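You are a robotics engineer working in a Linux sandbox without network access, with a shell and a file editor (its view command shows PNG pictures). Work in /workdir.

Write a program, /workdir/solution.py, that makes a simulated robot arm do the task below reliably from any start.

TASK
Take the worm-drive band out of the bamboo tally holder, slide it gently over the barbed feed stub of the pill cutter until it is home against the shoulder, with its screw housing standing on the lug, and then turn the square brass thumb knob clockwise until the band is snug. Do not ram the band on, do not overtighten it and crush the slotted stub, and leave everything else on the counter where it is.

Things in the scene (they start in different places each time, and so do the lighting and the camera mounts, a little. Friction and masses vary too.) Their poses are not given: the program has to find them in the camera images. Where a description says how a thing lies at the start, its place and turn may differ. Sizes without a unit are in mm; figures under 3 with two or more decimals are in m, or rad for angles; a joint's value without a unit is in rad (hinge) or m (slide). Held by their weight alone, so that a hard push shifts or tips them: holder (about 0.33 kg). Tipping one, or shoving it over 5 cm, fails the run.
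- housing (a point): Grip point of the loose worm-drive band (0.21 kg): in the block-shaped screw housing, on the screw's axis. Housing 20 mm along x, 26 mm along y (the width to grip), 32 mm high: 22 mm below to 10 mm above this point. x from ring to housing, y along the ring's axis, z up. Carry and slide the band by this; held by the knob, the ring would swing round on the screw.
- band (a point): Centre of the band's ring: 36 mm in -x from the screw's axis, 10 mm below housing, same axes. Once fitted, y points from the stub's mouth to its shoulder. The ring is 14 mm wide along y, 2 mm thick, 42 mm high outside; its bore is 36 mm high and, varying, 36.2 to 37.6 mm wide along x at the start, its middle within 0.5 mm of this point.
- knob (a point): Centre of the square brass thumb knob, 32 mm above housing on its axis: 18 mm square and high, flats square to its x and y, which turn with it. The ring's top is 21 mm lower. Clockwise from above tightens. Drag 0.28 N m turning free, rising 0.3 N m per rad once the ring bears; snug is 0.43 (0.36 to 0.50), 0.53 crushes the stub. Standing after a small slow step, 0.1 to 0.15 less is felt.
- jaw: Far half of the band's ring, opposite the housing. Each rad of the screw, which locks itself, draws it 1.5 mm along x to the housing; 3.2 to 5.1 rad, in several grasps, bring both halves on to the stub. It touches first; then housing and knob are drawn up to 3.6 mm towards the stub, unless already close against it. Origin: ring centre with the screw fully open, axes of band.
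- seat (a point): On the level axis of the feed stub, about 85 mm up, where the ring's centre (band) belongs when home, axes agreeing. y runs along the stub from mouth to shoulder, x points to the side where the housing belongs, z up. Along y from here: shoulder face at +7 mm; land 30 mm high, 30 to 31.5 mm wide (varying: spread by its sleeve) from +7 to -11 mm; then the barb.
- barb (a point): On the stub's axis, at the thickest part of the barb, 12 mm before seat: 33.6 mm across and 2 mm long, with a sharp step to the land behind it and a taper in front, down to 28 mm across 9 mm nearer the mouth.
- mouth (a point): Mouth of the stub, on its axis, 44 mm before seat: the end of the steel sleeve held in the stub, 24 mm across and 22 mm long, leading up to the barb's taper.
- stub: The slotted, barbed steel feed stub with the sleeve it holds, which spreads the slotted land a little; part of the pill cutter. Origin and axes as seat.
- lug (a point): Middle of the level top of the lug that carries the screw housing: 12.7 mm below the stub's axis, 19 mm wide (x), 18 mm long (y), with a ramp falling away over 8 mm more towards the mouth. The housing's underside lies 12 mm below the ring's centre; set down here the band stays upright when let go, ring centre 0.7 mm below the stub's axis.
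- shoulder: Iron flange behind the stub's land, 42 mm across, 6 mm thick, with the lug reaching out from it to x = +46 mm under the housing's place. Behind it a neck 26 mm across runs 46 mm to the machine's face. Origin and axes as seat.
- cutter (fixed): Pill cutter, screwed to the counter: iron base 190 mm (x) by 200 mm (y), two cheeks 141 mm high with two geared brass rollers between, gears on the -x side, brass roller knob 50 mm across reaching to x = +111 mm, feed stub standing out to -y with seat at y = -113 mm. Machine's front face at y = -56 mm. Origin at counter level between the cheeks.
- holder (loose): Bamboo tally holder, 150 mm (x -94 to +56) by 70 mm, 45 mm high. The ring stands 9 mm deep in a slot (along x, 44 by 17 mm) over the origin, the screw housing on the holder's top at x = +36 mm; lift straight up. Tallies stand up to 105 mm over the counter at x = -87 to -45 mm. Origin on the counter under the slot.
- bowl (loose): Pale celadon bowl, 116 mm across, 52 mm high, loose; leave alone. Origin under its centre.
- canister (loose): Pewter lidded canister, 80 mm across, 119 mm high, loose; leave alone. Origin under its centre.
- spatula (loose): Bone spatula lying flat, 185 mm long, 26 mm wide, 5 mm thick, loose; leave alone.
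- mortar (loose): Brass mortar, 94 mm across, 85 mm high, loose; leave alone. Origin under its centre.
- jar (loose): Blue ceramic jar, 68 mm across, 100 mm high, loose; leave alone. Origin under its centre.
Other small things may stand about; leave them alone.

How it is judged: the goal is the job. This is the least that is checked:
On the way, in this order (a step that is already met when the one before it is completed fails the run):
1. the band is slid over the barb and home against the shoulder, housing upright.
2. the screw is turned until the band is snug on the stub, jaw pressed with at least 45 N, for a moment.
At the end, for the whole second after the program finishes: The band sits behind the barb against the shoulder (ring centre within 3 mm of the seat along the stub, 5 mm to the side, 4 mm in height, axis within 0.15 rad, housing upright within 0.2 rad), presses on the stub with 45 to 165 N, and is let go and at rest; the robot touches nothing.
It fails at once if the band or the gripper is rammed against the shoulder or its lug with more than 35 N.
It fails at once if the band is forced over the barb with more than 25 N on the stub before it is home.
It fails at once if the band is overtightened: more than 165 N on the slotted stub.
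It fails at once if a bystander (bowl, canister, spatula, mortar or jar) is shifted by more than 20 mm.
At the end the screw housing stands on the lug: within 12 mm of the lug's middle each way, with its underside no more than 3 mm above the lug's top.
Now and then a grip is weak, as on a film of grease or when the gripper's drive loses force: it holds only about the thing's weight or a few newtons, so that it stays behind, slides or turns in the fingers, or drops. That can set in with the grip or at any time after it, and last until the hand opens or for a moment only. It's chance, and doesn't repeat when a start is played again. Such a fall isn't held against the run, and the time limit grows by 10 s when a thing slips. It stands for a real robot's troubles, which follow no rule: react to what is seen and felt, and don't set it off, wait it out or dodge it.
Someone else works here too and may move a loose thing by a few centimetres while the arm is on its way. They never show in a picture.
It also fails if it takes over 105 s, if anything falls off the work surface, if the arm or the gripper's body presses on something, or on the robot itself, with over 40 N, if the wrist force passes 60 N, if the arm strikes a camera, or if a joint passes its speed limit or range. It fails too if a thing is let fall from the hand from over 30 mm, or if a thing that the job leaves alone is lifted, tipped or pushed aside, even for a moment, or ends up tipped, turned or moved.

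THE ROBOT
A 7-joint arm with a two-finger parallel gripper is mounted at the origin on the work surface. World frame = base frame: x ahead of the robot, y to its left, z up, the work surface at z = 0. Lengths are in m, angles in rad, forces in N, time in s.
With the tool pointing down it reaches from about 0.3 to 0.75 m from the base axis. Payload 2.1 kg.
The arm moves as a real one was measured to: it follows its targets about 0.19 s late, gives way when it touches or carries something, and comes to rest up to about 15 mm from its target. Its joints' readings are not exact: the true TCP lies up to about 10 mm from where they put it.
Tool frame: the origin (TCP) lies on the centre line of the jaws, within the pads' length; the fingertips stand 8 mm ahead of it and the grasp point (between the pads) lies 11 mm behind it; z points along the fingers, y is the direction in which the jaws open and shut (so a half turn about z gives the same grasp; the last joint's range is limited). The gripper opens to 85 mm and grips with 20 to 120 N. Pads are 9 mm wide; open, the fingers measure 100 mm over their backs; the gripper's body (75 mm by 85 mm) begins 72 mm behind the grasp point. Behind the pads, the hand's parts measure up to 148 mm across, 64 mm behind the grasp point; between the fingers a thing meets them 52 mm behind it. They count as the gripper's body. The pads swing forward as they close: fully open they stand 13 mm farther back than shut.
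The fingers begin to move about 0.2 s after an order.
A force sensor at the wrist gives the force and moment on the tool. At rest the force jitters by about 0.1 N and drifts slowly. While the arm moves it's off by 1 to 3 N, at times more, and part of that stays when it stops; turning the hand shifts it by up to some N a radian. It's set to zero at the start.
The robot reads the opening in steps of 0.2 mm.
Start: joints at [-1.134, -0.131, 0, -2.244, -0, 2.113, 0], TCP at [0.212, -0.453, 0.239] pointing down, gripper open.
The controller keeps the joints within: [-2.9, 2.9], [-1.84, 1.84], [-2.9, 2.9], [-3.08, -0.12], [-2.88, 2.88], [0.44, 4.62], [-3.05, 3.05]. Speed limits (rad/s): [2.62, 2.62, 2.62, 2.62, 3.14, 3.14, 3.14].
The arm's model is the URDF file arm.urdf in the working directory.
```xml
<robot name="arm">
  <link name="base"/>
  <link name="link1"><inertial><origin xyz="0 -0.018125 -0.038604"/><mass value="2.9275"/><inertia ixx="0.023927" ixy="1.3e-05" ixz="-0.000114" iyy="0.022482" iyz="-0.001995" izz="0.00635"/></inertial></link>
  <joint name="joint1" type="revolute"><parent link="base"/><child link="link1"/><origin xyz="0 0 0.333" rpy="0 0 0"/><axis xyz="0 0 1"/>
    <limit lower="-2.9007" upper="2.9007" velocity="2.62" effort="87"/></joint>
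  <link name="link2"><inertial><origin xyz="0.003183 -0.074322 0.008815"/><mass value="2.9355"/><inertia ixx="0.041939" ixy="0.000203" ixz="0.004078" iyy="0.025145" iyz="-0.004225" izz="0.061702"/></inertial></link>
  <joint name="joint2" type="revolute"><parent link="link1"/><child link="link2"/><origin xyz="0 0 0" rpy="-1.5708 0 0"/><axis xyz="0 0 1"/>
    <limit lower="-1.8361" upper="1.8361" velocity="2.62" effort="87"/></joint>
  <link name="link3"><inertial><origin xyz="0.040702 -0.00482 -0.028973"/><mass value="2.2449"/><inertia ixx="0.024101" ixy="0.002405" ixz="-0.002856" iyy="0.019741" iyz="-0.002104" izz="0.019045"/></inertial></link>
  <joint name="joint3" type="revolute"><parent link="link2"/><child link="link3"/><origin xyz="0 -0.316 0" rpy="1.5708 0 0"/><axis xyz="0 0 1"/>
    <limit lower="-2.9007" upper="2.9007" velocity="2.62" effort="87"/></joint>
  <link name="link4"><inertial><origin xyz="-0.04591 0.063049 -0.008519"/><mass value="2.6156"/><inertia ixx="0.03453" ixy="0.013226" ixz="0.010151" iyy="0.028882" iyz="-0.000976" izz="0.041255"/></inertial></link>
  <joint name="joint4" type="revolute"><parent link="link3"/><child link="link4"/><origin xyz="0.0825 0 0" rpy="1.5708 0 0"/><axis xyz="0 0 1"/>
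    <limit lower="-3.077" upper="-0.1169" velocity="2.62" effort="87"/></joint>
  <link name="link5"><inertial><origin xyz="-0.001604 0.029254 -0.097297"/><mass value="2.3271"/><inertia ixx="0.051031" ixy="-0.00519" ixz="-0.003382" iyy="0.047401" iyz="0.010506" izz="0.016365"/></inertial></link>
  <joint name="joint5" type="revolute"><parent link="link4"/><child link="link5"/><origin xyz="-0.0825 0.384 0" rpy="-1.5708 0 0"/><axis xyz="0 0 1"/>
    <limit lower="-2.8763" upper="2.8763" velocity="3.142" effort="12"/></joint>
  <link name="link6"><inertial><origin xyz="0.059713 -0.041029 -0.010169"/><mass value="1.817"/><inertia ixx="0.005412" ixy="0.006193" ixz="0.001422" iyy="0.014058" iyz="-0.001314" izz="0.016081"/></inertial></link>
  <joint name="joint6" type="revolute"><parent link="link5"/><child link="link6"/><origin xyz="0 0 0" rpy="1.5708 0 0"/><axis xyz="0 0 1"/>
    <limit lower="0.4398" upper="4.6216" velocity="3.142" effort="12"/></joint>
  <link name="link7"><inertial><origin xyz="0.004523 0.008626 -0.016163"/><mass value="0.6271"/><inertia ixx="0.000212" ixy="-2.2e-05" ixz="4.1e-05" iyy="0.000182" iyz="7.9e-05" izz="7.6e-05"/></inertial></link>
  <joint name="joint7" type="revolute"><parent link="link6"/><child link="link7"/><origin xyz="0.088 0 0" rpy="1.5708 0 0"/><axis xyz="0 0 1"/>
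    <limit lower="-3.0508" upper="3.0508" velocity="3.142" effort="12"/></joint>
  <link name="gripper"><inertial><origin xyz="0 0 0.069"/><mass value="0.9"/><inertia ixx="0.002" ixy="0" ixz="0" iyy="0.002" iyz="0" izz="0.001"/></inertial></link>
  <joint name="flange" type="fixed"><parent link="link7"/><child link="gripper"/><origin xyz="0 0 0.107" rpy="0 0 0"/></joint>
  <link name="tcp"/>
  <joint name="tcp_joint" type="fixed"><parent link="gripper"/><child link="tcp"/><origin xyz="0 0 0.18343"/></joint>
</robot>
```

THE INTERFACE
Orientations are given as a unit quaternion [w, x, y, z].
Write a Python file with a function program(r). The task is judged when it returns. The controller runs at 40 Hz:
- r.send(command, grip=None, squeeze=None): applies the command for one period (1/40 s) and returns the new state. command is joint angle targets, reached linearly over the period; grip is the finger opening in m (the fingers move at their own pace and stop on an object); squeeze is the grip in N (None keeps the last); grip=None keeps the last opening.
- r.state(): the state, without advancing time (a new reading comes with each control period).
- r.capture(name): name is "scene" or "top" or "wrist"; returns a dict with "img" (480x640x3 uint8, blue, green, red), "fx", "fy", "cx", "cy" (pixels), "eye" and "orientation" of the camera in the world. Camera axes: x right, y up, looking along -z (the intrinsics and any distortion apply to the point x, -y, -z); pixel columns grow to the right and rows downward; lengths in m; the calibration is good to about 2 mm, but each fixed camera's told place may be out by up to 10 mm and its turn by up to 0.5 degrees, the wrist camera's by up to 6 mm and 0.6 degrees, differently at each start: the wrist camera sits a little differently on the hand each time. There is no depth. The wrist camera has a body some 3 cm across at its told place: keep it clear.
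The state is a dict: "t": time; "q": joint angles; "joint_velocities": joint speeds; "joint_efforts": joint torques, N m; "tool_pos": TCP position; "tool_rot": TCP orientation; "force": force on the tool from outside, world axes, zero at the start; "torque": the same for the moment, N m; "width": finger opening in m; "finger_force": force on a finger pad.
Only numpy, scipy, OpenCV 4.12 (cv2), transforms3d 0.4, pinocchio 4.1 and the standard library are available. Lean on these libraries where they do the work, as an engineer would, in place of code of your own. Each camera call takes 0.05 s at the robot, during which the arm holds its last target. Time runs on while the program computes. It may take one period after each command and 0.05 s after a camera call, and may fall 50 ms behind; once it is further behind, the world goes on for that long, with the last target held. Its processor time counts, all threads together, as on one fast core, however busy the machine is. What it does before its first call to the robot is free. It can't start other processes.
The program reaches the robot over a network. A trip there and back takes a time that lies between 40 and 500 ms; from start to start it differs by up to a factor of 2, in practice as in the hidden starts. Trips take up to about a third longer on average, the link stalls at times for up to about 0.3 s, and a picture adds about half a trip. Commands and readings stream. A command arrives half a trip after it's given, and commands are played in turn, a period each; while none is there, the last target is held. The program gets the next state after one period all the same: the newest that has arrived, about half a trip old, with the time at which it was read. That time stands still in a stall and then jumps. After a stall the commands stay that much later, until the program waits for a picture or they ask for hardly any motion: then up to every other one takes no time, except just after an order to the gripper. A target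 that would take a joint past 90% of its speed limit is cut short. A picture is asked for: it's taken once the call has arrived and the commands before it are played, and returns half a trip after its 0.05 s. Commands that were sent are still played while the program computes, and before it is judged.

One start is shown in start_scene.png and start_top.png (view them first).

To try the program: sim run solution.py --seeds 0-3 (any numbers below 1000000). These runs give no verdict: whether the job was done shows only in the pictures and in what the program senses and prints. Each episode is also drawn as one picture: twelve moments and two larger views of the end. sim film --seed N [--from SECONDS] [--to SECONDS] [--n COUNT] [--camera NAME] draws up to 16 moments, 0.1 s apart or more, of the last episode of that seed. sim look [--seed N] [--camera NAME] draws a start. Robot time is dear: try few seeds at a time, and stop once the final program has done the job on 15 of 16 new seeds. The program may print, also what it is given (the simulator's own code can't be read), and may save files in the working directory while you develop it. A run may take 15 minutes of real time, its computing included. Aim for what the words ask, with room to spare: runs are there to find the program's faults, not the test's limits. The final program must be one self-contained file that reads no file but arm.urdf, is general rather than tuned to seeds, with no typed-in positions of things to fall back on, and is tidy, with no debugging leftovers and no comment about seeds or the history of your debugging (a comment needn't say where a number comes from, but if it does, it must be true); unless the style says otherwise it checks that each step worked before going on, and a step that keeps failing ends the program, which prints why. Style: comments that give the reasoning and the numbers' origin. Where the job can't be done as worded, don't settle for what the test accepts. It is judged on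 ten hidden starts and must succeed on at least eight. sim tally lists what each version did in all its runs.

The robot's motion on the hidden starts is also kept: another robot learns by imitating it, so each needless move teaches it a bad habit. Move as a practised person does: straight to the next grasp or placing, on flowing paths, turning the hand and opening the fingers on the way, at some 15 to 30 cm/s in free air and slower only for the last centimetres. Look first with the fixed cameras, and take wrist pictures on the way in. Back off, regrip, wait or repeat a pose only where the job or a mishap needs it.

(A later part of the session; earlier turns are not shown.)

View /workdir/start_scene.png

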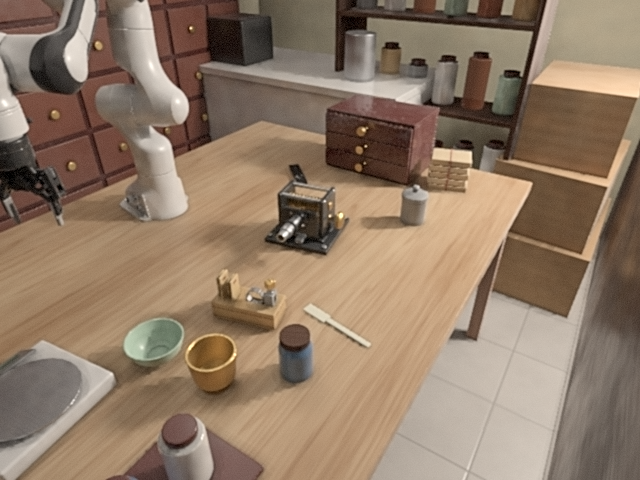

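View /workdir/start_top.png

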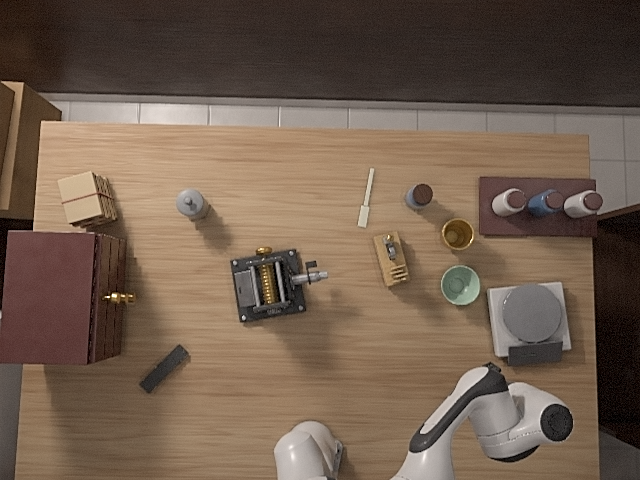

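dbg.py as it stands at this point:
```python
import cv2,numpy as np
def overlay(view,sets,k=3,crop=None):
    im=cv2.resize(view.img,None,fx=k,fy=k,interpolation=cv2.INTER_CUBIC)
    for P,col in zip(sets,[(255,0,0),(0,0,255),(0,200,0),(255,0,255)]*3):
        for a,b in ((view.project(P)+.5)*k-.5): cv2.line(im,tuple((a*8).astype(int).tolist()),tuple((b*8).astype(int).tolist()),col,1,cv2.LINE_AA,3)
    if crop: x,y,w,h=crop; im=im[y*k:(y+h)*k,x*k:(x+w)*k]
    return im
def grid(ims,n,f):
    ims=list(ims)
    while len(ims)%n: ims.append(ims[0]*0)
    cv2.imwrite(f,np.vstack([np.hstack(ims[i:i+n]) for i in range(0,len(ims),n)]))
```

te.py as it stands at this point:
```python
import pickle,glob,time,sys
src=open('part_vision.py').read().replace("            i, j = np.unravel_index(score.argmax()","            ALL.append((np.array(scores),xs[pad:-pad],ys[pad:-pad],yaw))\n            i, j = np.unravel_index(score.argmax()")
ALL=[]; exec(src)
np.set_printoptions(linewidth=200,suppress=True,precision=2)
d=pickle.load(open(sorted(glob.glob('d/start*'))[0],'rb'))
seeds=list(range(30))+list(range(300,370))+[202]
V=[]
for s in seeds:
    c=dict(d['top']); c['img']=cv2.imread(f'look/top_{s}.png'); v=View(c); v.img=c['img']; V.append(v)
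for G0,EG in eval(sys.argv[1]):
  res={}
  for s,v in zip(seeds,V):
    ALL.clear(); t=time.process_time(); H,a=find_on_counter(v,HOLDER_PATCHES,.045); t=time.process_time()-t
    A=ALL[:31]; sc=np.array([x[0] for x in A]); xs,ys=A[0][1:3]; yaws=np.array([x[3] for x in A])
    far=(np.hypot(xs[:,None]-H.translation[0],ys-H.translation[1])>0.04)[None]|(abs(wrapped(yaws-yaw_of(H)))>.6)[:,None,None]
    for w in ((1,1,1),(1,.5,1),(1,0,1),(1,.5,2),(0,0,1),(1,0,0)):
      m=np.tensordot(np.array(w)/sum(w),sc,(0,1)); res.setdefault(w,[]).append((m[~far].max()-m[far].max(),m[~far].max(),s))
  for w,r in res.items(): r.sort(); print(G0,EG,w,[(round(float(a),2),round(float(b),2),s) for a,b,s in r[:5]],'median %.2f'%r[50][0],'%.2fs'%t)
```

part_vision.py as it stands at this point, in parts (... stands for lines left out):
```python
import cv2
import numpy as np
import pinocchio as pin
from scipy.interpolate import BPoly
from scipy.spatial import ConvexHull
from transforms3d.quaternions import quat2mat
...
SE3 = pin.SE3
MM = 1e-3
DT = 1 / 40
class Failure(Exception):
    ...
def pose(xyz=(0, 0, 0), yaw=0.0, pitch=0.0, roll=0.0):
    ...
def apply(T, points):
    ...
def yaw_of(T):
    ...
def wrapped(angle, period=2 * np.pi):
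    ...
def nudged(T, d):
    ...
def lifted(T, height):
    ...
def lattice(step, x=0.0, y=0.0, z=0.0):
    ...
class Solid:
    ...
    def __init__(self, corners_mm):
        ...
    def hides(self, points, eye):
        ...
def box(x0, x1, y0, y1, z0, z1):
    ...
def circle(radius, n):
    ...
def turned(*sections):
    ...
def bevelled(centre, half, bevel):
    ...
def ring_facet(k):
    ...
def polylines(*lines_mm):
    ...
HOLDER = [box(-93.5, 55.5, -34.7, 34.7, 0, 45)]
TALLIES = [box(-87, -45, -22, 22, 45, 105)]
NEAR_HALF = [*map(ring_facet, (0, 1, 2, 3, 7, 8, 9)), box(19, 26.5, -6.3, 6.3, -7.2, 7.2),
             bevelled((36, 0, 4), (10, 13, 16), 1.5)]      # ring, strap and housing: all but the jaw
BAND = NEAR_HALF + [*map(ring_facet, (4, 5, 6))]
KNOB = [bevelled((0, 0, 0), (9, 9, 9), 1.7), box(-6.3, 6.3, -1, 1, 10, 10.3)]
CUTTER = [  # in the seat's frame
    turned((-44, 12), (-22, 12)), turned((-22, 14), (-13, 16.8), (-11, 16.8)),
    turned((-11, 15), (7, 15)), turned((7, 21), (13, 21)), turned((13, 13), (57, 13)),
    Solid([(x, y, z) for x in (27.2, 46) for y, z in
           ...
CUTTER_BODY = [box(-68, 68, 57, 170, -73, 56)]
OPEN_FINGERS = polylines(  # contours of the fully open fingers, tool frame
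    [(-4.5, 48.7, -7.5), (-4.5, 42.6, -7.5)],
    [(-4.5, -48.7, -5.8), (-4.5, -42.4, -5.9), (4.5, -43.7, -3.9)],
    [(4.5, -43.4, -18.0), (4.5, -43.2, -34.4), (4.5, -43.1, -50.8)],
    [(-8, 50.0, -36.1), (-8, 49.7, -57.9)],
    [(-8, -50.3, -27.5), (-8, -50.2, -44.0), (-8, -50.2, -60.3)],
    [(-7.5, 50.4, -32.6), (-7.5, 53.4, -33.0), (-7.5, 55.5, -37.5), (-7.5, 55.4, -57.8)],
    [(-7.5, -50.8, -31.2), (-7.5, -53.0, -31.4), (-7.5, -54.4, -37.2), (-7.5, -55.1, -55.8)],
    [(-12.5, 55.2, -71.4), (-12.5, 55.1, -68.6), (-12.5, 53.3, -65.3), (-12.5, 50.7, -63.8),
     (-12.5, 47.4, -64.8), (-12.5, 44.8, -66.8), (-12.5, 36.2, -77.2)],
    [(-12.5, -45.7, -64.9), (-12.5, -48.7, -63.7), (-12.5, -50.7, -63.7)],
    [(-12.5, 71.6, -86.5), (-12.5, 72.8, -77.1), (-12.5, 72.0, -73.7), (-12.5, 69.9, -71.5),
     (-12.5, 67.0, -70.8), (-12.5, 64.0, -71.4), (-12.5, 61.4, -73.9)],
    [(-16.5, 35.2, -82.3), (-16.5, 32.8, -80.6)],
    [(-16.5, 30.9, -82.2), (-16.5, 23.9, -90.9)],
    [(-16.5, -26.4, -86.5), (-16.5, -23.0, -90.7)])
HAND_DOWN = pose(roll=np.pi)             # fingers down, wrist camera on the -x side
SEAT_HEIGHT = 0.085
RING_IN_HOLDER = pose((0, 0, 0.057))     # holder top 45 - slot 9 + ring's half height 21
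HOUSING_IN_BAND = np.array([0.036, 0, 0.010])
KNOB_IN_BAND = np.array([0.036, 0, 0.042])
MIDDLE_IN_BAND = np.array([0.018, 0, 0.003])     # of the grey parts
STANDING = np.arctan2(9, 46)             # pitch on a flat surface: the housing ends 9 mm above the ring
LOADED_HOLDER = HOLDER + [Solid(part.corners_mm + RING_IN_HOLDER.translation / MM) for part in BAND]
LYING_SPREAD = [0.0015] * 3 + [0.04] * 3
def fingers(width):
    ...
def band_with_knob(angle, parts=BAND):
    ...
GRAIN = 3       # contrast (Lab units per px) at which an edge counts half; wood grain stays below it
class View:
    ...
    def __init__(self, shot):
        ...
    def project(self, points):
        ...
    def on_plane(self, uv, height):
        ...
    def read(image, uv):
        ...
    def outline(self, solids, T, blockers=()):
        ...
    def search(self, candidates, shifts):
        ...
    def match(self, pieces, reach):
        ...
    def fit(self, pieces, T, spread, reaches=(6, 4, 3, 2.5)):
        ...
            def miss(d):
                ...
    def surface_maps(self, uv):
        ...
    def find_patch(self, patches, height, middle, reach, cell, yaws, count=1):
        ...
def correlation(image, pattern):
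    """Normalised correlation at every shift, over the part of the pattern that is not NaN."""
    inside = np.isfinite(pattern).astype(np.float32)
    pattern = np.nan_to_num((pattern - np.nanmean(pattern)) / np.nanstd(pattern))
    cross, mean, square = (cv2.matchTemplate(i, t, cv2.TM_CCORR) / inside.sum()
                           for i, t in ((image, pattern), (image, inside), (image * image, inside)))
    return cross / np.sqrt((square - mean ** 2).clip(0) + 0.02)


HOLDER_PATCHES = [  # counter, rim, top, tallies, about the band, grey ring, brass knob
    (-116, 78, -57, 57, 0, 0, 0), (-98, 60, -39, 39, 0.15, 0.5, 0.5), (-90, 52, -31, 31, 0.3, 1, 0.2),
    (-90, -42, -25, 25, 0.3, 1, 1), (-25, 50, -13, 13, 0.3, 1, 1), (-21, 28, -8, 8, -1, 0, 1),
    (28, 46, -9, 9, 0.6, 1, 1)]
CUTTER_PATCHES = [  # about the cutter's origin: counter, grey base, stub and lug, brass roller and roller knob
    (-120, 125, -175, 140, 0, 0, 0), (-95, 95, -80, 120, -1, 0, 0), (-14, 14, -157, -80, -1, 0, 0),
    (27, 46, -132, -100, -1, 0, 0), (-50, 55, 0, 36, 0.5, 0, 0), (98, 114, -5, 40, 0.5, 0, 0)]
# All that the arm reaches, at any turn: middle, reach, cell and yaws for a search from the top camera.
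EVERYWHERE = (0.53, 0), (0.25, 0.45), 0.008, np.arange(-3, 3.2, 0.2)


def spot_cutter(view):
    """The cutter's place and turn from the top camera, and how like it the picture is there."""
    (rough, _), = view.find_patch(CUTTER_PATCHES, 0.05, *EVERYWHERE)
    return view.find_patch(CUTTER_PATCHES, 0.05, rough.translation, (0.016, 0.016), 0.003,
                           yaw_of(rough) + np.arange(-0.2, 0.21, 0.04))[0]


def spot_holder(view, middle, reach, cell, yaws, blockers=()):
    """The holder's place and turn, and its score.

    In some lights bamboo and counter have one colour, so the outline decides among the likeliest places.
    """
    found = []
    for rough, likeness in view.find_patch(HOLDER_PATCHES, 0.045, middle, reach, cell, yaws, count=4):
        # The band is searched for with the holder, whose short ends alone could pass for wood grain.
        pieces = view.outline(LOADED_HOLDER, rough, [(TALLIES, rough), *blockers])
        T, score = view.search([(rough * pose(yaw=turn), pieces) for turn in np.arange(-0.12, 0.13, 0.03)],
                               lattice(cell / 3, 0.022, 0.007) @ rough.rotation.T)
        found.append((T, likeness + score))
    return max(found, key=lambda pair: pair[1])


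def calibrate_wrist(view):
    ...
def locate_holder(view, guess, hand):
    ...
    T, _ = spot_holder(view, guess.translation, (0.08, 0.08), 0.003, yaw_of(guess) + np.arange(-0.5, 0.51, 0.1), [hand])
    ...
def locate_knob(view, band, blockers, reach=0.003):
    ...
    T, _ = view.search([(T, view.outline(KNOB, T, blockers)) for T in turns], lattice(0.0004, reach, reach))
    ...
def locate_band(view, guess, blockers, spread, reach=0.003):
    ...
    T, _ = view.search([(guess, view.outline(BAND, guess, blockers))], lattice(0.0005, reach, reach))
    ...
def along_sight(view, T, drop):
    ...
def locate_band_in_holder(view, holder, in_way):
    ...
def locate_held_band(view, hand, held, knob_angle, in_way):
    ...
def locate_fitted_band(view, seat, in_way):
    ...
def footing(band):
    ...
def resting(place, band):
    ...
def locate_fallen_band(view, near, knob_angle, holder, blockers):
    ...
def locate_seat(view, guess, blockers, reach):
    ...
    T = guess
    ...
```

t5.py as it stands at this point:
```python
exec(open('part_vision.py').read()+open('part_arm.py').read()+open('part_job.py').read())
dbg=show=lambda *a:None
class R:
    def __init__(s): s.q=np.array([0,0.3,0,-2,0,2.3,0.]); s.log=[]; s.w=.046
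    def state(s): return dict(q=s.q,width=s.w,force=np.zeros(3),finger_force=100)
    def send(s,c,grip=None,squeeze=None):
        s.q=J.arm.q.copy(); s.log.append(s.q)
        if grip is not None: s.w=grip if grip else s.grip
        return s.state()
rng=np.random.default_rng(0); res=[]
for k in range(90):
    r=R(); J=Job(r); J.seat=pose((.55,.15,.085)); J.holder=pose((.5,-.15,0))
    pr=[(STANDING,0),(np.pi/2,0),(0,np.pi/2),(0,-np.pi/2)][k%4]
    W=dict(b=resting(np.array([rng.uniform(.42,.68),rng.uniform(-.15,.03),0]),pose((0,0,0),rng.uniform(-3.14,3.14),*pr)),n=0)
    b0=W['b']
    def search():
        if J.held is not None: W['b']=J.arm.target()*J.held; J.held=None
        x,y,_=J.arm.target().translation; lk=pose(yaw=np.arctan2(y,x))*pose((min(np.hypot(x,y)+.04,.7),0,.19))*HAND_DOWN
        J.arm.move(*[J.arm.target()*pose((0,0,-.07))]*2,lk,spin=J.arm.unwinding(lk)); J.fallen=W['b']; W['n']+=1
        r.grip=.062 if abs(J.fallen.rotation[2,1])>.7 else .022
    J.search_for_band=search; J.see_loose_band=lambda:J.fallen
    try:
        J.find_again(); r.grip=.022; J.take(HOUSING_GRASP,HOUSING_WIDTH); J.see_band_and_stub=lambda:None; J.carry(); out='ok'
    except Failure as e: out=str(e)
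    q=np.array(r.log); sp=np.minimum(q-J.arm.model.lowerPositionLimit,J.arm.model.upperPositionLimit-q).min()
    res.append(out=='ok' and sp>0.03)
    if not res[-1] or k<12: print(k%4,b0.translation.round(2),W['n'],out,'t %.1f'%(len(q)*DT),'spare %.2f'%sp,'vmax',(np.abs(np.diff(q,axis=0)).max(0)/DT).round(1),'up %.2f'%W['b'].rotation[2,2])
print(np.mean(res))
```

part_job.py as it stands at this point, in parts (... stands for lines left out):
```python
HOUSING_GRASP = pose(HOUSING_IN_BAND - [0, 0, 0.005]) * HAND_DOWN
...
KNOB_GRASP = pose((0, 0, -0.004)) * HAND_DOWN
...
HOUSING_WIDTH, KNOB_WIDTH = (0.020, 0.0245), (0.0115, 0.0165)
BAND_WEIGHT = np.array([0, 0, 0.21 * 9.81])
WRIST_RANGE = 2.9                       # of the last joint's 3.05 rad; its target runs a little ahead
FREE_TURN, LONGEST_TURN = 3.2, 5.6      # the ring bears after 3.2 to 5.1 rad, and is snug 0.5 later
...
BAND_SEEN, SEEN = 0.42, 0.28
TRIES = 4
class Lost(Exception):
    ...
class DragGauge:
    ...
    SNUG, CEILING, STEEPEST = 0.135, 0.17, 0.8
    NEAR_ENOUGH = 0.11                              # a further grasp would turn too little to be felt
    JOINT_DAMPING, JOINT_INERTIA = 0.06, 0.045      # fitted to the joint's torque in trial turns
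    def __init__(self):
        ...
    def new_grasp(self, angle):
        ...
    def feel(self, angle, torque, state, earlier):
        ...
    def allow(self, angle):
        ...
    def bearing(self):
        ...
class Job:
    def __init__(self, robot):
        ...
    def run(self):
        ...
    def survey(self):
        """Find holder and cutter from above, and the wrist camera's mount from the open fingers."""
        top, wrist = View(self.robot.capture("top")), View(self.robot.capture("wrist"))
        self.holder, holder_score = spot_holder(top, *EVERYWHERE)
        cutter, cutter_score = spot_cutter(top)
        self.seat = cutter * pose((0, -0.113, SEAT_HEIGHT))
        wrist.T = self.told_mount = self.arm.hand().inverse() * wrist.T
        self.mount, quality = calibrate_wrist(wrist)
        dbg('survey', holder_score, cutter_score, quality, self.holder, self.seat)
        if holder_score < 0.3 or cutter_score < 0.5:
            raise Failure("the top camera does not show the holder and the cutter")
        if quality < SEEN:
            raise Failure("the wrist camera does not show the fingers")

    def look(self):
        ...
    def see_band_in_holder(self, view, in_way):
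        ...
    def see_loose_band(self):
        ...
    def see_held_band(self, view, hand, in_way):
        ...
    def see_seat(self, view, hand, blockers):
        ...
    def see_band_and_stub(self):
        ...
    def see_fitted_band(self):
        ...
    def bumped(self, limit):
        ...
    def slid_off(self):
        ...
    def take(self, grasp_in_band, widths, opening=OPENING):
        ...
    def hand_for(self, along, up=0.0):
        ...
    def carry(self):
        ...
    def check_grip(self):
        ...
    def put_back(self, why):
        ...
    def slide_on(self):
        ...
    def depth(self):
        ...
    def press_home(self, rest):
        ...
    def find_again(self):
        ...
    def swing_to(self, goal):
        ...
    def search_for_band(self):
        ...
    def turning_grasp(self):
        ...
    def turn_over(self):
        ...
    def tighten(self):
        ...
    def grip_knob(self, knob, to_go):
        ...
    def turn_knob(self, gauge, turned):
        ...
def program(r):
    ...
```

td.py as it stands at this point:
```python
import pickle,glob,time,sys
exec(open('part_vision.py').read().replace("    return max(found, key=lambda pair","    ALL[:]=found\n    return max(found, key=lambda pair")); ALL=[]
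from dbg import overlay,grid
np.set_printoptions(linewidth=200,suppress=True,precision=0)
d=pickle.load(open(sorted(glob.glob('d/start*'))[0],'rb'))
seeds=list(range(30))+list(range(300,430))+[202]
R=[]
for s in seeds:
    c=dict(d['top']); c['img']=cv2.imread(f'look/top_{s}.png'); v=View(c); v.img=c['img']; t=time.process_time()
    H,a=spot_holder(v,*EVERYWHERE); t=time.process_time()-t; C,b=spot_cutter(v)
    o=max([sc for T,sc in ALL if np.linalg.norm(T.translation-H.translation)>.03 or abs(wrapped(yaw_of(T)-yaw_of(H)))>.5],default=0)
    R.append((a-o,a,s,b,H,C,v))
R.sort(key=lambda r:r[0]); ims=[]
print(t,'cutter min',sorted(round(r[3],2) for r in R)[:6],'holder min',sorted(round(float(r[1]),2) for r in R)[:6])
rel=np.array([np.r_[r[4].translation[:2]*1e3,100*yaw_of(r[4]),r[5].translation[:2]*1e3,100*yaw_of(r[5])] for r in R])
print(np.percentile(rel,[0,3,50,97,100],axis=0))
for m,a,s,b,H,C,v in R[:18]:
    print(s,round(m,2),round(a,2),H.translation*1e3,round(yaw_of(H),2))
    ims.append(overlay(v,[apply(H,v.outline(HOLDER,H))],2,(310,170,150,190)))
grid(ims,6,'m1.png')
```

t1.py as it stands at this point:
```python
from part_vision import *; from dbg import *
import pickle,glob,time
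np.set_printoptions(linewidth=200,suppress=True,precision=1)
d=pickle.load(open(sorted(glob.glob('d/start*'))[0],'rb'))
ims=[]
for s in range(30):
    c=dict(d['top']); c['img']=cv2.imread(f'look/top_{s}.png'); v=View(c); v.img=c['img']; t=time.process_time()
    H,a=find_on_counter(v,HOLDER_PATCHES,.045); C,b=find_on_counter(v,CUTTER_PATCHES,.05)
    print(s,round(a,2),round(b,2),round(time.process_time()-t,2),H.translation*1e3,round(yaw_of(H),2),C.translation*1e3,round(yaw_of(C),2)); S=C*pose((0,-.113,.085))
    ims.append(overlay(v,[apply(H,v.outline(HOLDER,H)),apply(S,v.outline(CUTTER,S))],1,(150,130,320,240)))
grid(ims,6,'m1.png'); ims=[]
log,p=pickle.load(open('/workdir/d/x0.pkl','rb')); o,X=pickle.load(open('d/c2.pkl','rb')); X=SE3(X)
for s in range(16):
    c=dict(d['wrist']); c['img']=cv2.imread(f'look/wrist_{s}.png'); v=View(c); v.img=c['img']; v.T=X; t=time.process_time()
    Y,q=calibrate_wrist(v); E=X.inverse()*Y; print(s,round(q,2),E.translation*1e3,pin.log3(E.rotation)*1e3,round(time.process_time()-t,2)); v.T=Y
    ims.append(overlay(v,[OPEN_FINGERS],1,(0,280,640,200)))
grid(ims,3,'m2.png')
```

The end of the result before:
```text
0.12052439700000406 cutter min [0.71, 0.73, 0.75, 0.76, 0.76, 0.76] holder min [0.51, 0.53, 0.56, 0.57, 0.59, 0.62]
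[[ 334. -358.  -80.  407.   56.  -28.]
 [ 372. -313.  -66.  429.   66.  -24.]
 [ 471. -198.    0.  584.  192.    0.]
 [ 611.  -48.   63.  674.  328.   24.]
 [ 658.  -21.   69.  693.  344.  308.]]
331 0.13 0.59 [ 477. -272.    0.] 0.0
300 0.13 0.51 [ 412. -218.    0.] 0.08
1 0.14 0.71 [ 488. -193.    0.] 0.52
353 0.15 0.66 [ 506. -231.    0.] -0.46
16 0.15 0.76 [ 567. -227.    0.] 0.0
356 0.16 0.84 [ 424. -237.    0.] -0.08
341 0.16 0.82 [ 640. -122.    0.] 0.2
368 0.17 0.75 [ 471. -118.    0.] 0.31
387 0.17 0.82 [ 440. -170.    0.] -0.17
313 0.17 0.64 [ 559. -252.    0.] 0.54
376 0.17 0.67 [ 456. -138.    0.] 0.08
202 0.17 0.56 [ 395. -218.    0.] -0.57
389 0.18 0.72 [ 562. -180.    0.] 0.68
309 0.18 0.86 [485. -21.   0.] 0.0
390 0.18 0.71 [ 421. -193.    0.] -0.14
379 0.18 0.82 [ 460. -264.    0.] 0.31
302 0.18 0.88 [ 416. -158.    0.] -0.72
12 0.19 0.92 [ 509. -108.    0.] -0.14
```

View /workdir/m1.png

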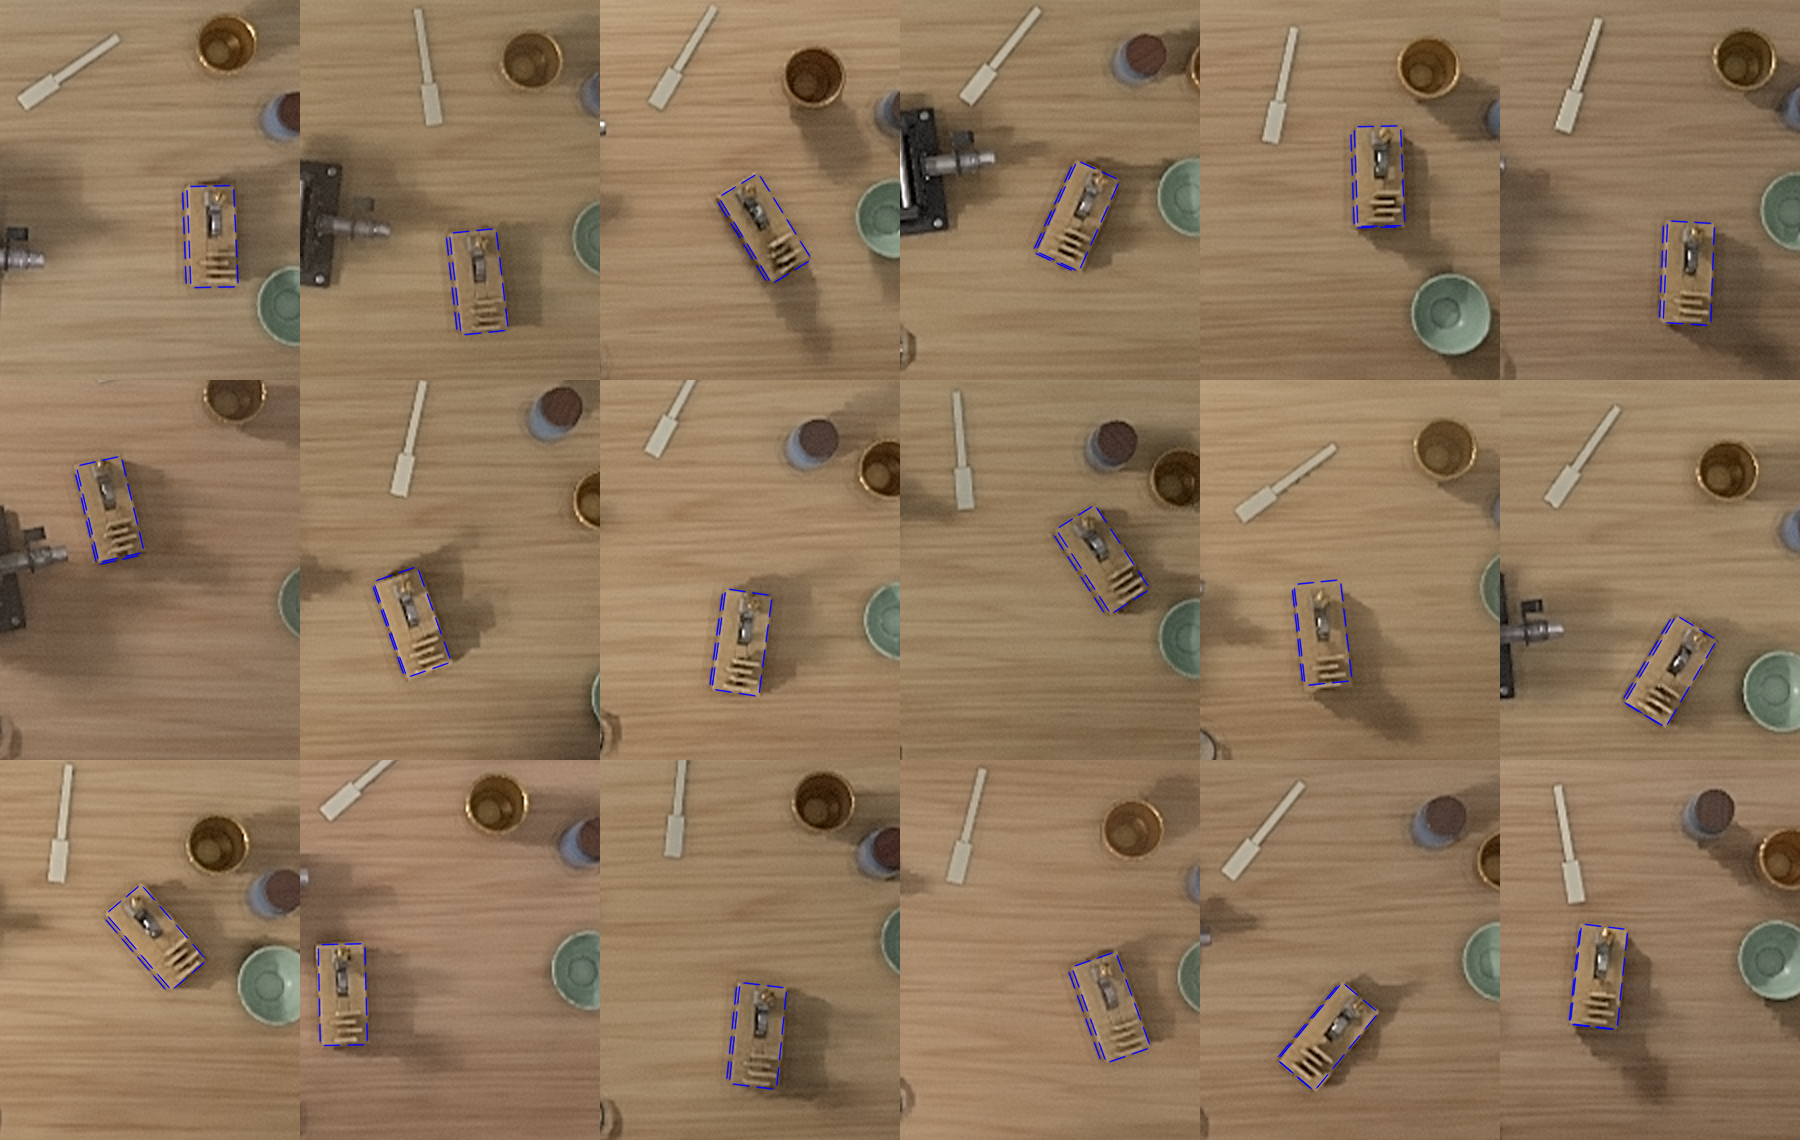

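```bash
cd /workdir && cat >> td.py <<'EOF'
ims=[]
for m,a,s,b,H,C,v in sorted(R,key=lambda r:-abs(yaw_of(r[5])))[:4]+sorted(R,key=lambda r:r[3])[:4]:
    S=C*pose((0,-.113,.085)); L=v.find_patch(CUTTER_PATCHES,.05,*EVERYWHERE,count=3)
    print(s,round(b,2),C.translation*1e3,round(yaw_of(C),2),[(round(x,2),round(float(yaw_of(T)),1)) for T,x in L]); ims.append(overlay(v,[apply(S,v.outline(CUTTER,S))],2,(130,130,220,200)))
grid(ims,4,'m1.png')
mg=[]
for m,a,s,b,H,C,v in R:
    L=v.find_patch(CUTTER_PATCHES,.05,*EVERYWHERE,count=8); o=max([x for T,x in L if abs(wrapped(yaw_of(T)-yaw_of(L[0][0])))>.5],default=0); mg.append((round(L[0][1]-o,2),s))
print(sorted(mg)[:10],sorted(mg)[80])
rel=sorted([(np.linalg.norm((C*pose((0,-.188,0))).translation-(H*pose((-.066,0,0))).translation).round(3),s,((C*pose((0,-.113,0))).inverse()*H).translation*1e3) for m,a,s,b,H,C,v in R],key=lambda r:r[0])
print(rel[:6])
EOF
python3 td.py | tail -10
```

View /workdir/m1.png

```text
344 0.75 [551. 344.   0.] 3.08 [(0.73, 3.0), (0.73, -0.2), (0.48, 1.4)]
397 0.77 [538. 344.   0.] 3.04 [(0.77, 3.0), (0.75, -0.2), (0.49, -1.8)]
374 0.82 [621. 168.   0.] 0.28 [(0.79, 0.2), (0.7, -2.8), (0.52, -1.4)]
427 0.82 [584. 112.   0.] -0.28 [(0.79, -0.2), (0.75, 2.8), (0.51, -0.8)]
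403 0.71 [568. 264.   0.] 0.16 [(0.69, 0.2), (0.62, -3.0), (0.45, -1.4)]
375 0.73 [626. 323.   0.] -0.12 [(0.7, -0.2), (0.56, 3.0), (0.49, -1.8)]
344 0.75 [551. 344.   0.] 3.08 [(0.73, 3.0), (0.73, -0.2), (0.48, 1.4)]
380 0.76 [631.  56.   0.] 0.16 [(0.76, 0.2), (0.68, -3.0), (0.48, -2.4)]
[(0.01, 16), (0.01, 303), (0.01, 323), (0.01, 331), (0.01, 332), (0.01, 344), (0.01, 369), (0.01, 391), (0.01, 424), (0.02, 27)] (0.08, 341)
[(np.float64(0.048), 341, array([  67., -123.,    0.])), (np.float64(0.052), 329, array([  76., -121.,    0.])), (np.float64(0.118), 367, array([ -27., -155.,    0.])), (np.float64(0.137), 336, array([  35., -237.,    0.])), (np.float64(0.137), 406, array([ -69., -124.,    0.])), (np.float64(0.141), 28, array([  34., -197.,    0.]))]
```

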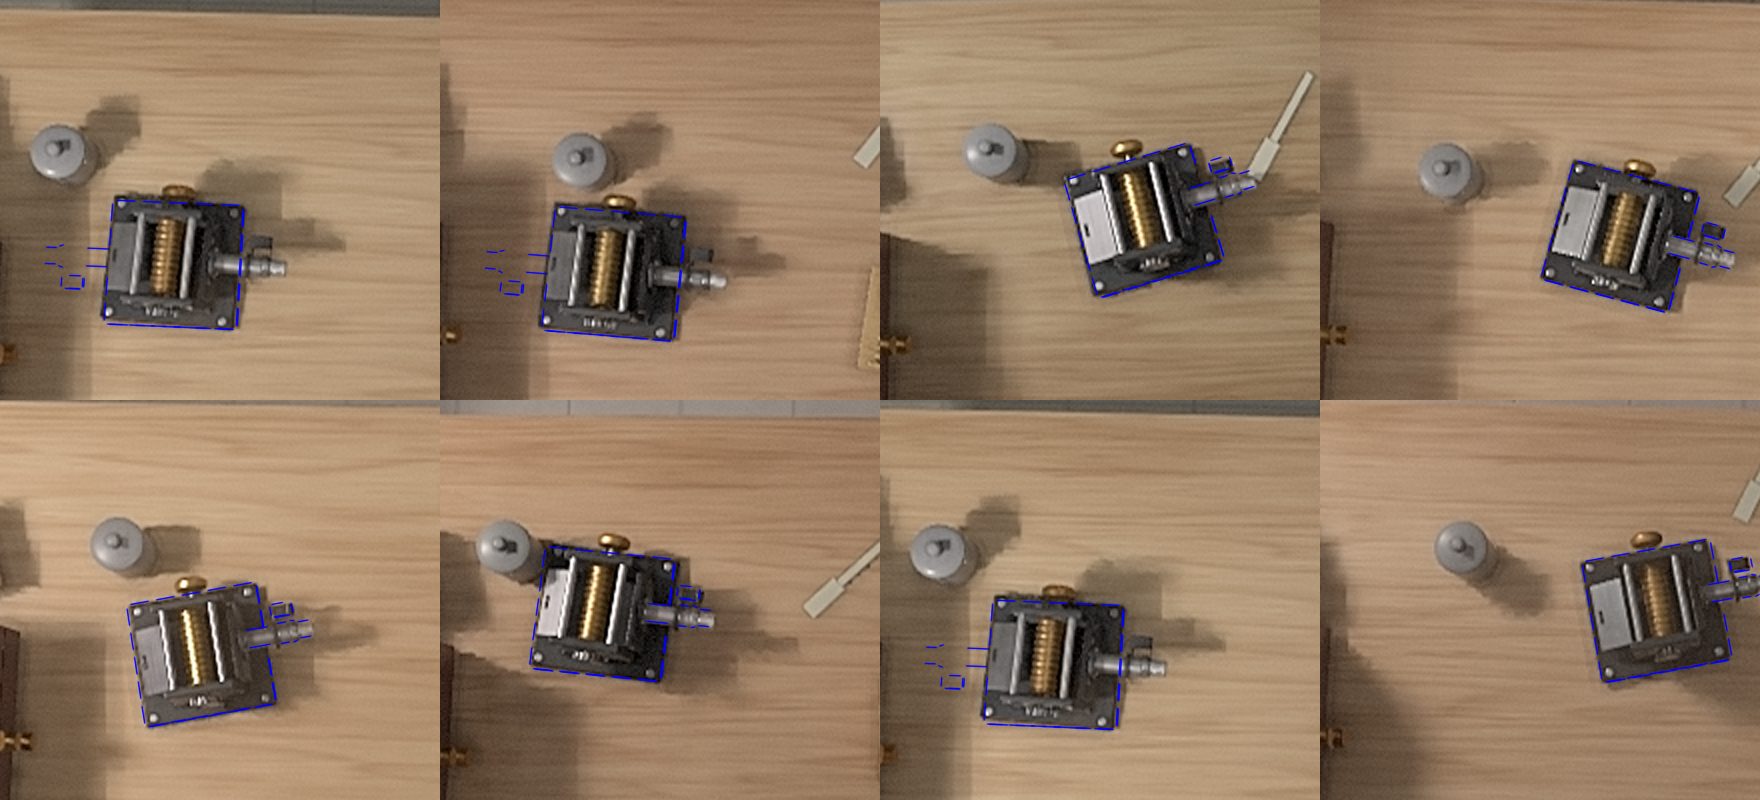

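```bash
cd /workdir && python3 - <<'EOF'
s=open('part_vision.py').read()
a=s.index("def spot_cutter("); b=s.index("def spot_holder(")
s=s[:a]+'''def spot_seat(view):
    """The seat's pose from the top camera, and its score.

    The cutter's base looks the same from either end, so the stub, at its own height, decides.
    """
    found = []
    for rough, _ in view.find_patch(CUTTER_PATCHES, 0.05, *EVERYWHERE, count=3):
        (cutter, likeness), = view.find_patch(CUTTER_PATCHES, 0.05, rough.translation, (0.016, 0.016), 0.003,
                                              yaw_of(rough) + np.arange(-0.2, 0.21, 0.04))
        mouth = cutter.act(np.array([0, -0.157, 0]))
        (mouth, score), = view.find_patch(STUB_PATCHES, SEAT_HEIGHT, mouth, (0.02, 0.02), 0.002, [yaw_of(cutter)])
        found.append((mouth * pose((0, 0.044, SEAT_HEIGHT)), likeness + score))
    return max(found, key=lambda pair: pair[1])


'''+s[b:]
s=s.replace('''# All that the arm reaches''','''STUB_PATCHES = [  # about the mouth: counter, sleeve, barb to shoulder, lug
    (-50, 60, -25, 57, 0, 0, 0), (-12, 12, 0, 22, -1, 0, 0), (-17, 17, 22, 57, -1, 0, 0), (27, 46, 25, 57, -1, 0, 0)]
# All that the arm reaches''')
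open('part_vision.py','w').write(s)
s=open('part_job.py').read()
s=s.replace('''        cutter, cutter_score = spot_cutter(top)
        self.seat = cutter * pose((0, -0.113, SEAT_HEIGHT))
''','''        self.seat, cutter_score = spot_seat(top)
''').replace("holder_score < 0.3 or cutter_score < 0.5","holder_score < 0.35 or cutter_score < 0.9")
open('part_job.py','w').write(s)
EOF
cat > tg.py <<'EOF'
import pickle,glob,time,sys
exec(open('part_vision.py').read().replace("    return max(found, key=lambda pair","    ALL[:]=found\n    return max(found, key=lambda pair")); ALL=[]
from dbg import overlay,grid
np.set_printoptions(linewidth=200,suppress=True,precision=1)
d=pickle.load(open(sorted(glob.glob('d/start*'))[0],'rb'))
R=[]
for s in list(range(30))+list(range(300,430))+[202]:
    c=dict(d['top']); c['img']=cv2.imread(f'look/top_{s}.png'); v=View(c); v.img=c['img']; t=time.process_time()
    S,a=spot_seat(v); t=time.process_time()-t
    R.append((a-max([sc for T,sc in ALL if T is not S]),a,s,S,v))
R.sort(key=lambda r:r[0]); print(t,[(round(r[0],2),round(r[1],2),r[2]) for r in R[:8]],'min',min(r[1] for r in R),'yaw',max(abs(yaw_of(r[3])) for r in R))
grid([overlay(v,[apply(S,v.outline(CUTTER,S))],2,(170,130,220,200)) for m,a,s,S,v in R[:8]],4,'m1.png')
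# against the wrist camera's findings in real runs, and the holder in wrist pictures from bad guesses
rng=np.random.default_rng(1)
for f in sorted(glob.glob('d/run_*'))[2:]:
    L=pickle.load(open(f,'rb')); sh=L.get('shows',[]); top=View(L['shots'][0])
    seat=[SE3(th[0][1]) for i,T,th in sh if len(th)==1 and len(th[0][0])==9]
    if not seat: continue
    e=seat[-1].inverse()*spot_seat(top)[0]; out=[]
    for i,T,th in sh[:2]:
        v=View(L['shots'][i]); v.T=SE3(T); h=SE3(th[0][1]); st=L['shots'][i]['state']; w=(fingers(st['width']),SE3(quat2mat(st['tool_rot']),np.array(st['tool_pos'])))
        for k in range(2):
            t=time.process_time(); H,q=locate_holder(v,pose(h.translation*[1,1,0]+np.r_[rng.uniform(-.05,.05,2),0],yaw_of(h)+rng.uniform(-.35,.35)),w)
            out.append('%4.1f %.2f'%(np.linalg.norm(H.translation-h.translation)*1e3,q))
    print(f[-8:-4],e.translation*1e3,'%.2f'%yaw_of(e),*out,'%.2fs'%(time.process_time()-t),sep=' | ')
EOF
python3 tg.py
```

View /workdir/m1.png

```text
0.2562958449999968 [(0.42, 1.6, 365), (0.44, 1.37, 316), (0.47, 1.6, 381), (0.52, 1.64, 28), (0.53, 1.61, 418), (0.54, 1.61, 326), (0.55, 1.51, 27), (0.55, 1.6, 378)] min 1.3717849254608154 yaw 0.28000000000000297
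7248 | [-4.1  1.8 -1.7] | 0.00 |  0.2 0.60 |  0.2 0.60 |  0.1 0.63 |  0.1 0.63 | 0.32s
7649 | [-3.2 24.9 -2.7] | 0.02 |  0.0 0.48 |  0.0 0.48 |  0.0 0.38 |  0.7 0.36 | 0.34s
7826 | [ 4.9 12.6  0.5] | 0.00 |  0.0 0.66 |  0.0 0.66 |  0.0 0.66 |  0.0 0.66 | 0.34s
2673 | [-5.8  8.1 -1.5] | 0.03 |  0.0 0.62 |  0.0 0.62 |  0.0 0.63 |  0.0 0.63 | 0.30s
6283 | [-4.8  7.7 -1.9] | 0.06 |  0.0 0.75 |  0.0 0.75 |  0.0 0.74 |  0.0 0.73 | 0.33s
1749 | [-13.5   7.1  -0.4] | 0.01 |  0.0 0.72 |  0.0 0.72 |  0.0 0.73 |  0.0 0.73 | 0.33s
3667 | [-7.9  7.  -1.5] | 0.03 |  0.0 0.55 |  0.2 0.57 |  0.1 0.59 |  0.1 0.59 | 0.31s
8117 | [-3.3  3.7 -1.4] | 0.02 |  0.0 0.52 |  0.1 0.53 |  0.0 0.52 |  0.1 0.52 | 0.33s
2812 | [ 9.6  4.9 -0.1] | 0.03 |  0.0 0.77 |  0.0 0.77 |  0.0 0.77 |  0.0 0.77 | 0.34s
2983 | [-13.4   6.9  -0.4] | 0.01 |  0.0 0.72 |  0.0 0.72 |  0.0 0.74 |  0.0 0.74 | 0.30s
2122 | [-7.9  6.9 -1.6] | 0.03 |  0.2 0.57 |  0.0 0.56 |  0.0 0.62 |  0.0 0.62 | 0.31s
2062 | [-7.5 12.9 -0.9] | 0.02 |  0.0 0.74 |  0.0 0.74 |  0.0 0.63 |  0.0 0.63 | 0.34s
0657 | [-18.1   5.   -0.9] | 0.03 |  0.0 0.57 |  0.0 0.57 |  0.0 0.55 |  0.0 0.56 | 0.32s
1392 | [-2.  16.  -3.1] | 0.00 |  0.1 0.74 |  0.1 0.74 |  0.0 0.77 |  0.0 0.77 | 0.31s
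4281 | [ 1.4 26.9 -1.1] | 0.02 |  0.1 0.45 |  0.1 0.45 |  0.1 0.53 |  0.0 0.53 | 0.34s
1240 | [ 1.7 26.9 -1.1] | 0.02 |  0.0 0.44 |  0.0 0.44 |  0.3 0.51 |  0.2 0.51 | 0.31s
6405 | [10.3  5.1 -0.5] | 0.03 |  0.0 0.77 |  0.0 0.77 |  0.0 0.78 |  0.0 0.78 | 0.29s
8786 | [ 1.7 26.9 -1.2] | 0.02 |  0.1 0.44 |  0.0 0.44 |  0.2 0.51 |  0.0 0.52 | 0.34s
8751 | [-8.   6.7 -1.9] | 0.03 |  0.0 0.56 |  0.0 0.56 |  0.0 0.63 |  0.0 0.63 | 0.34s
```

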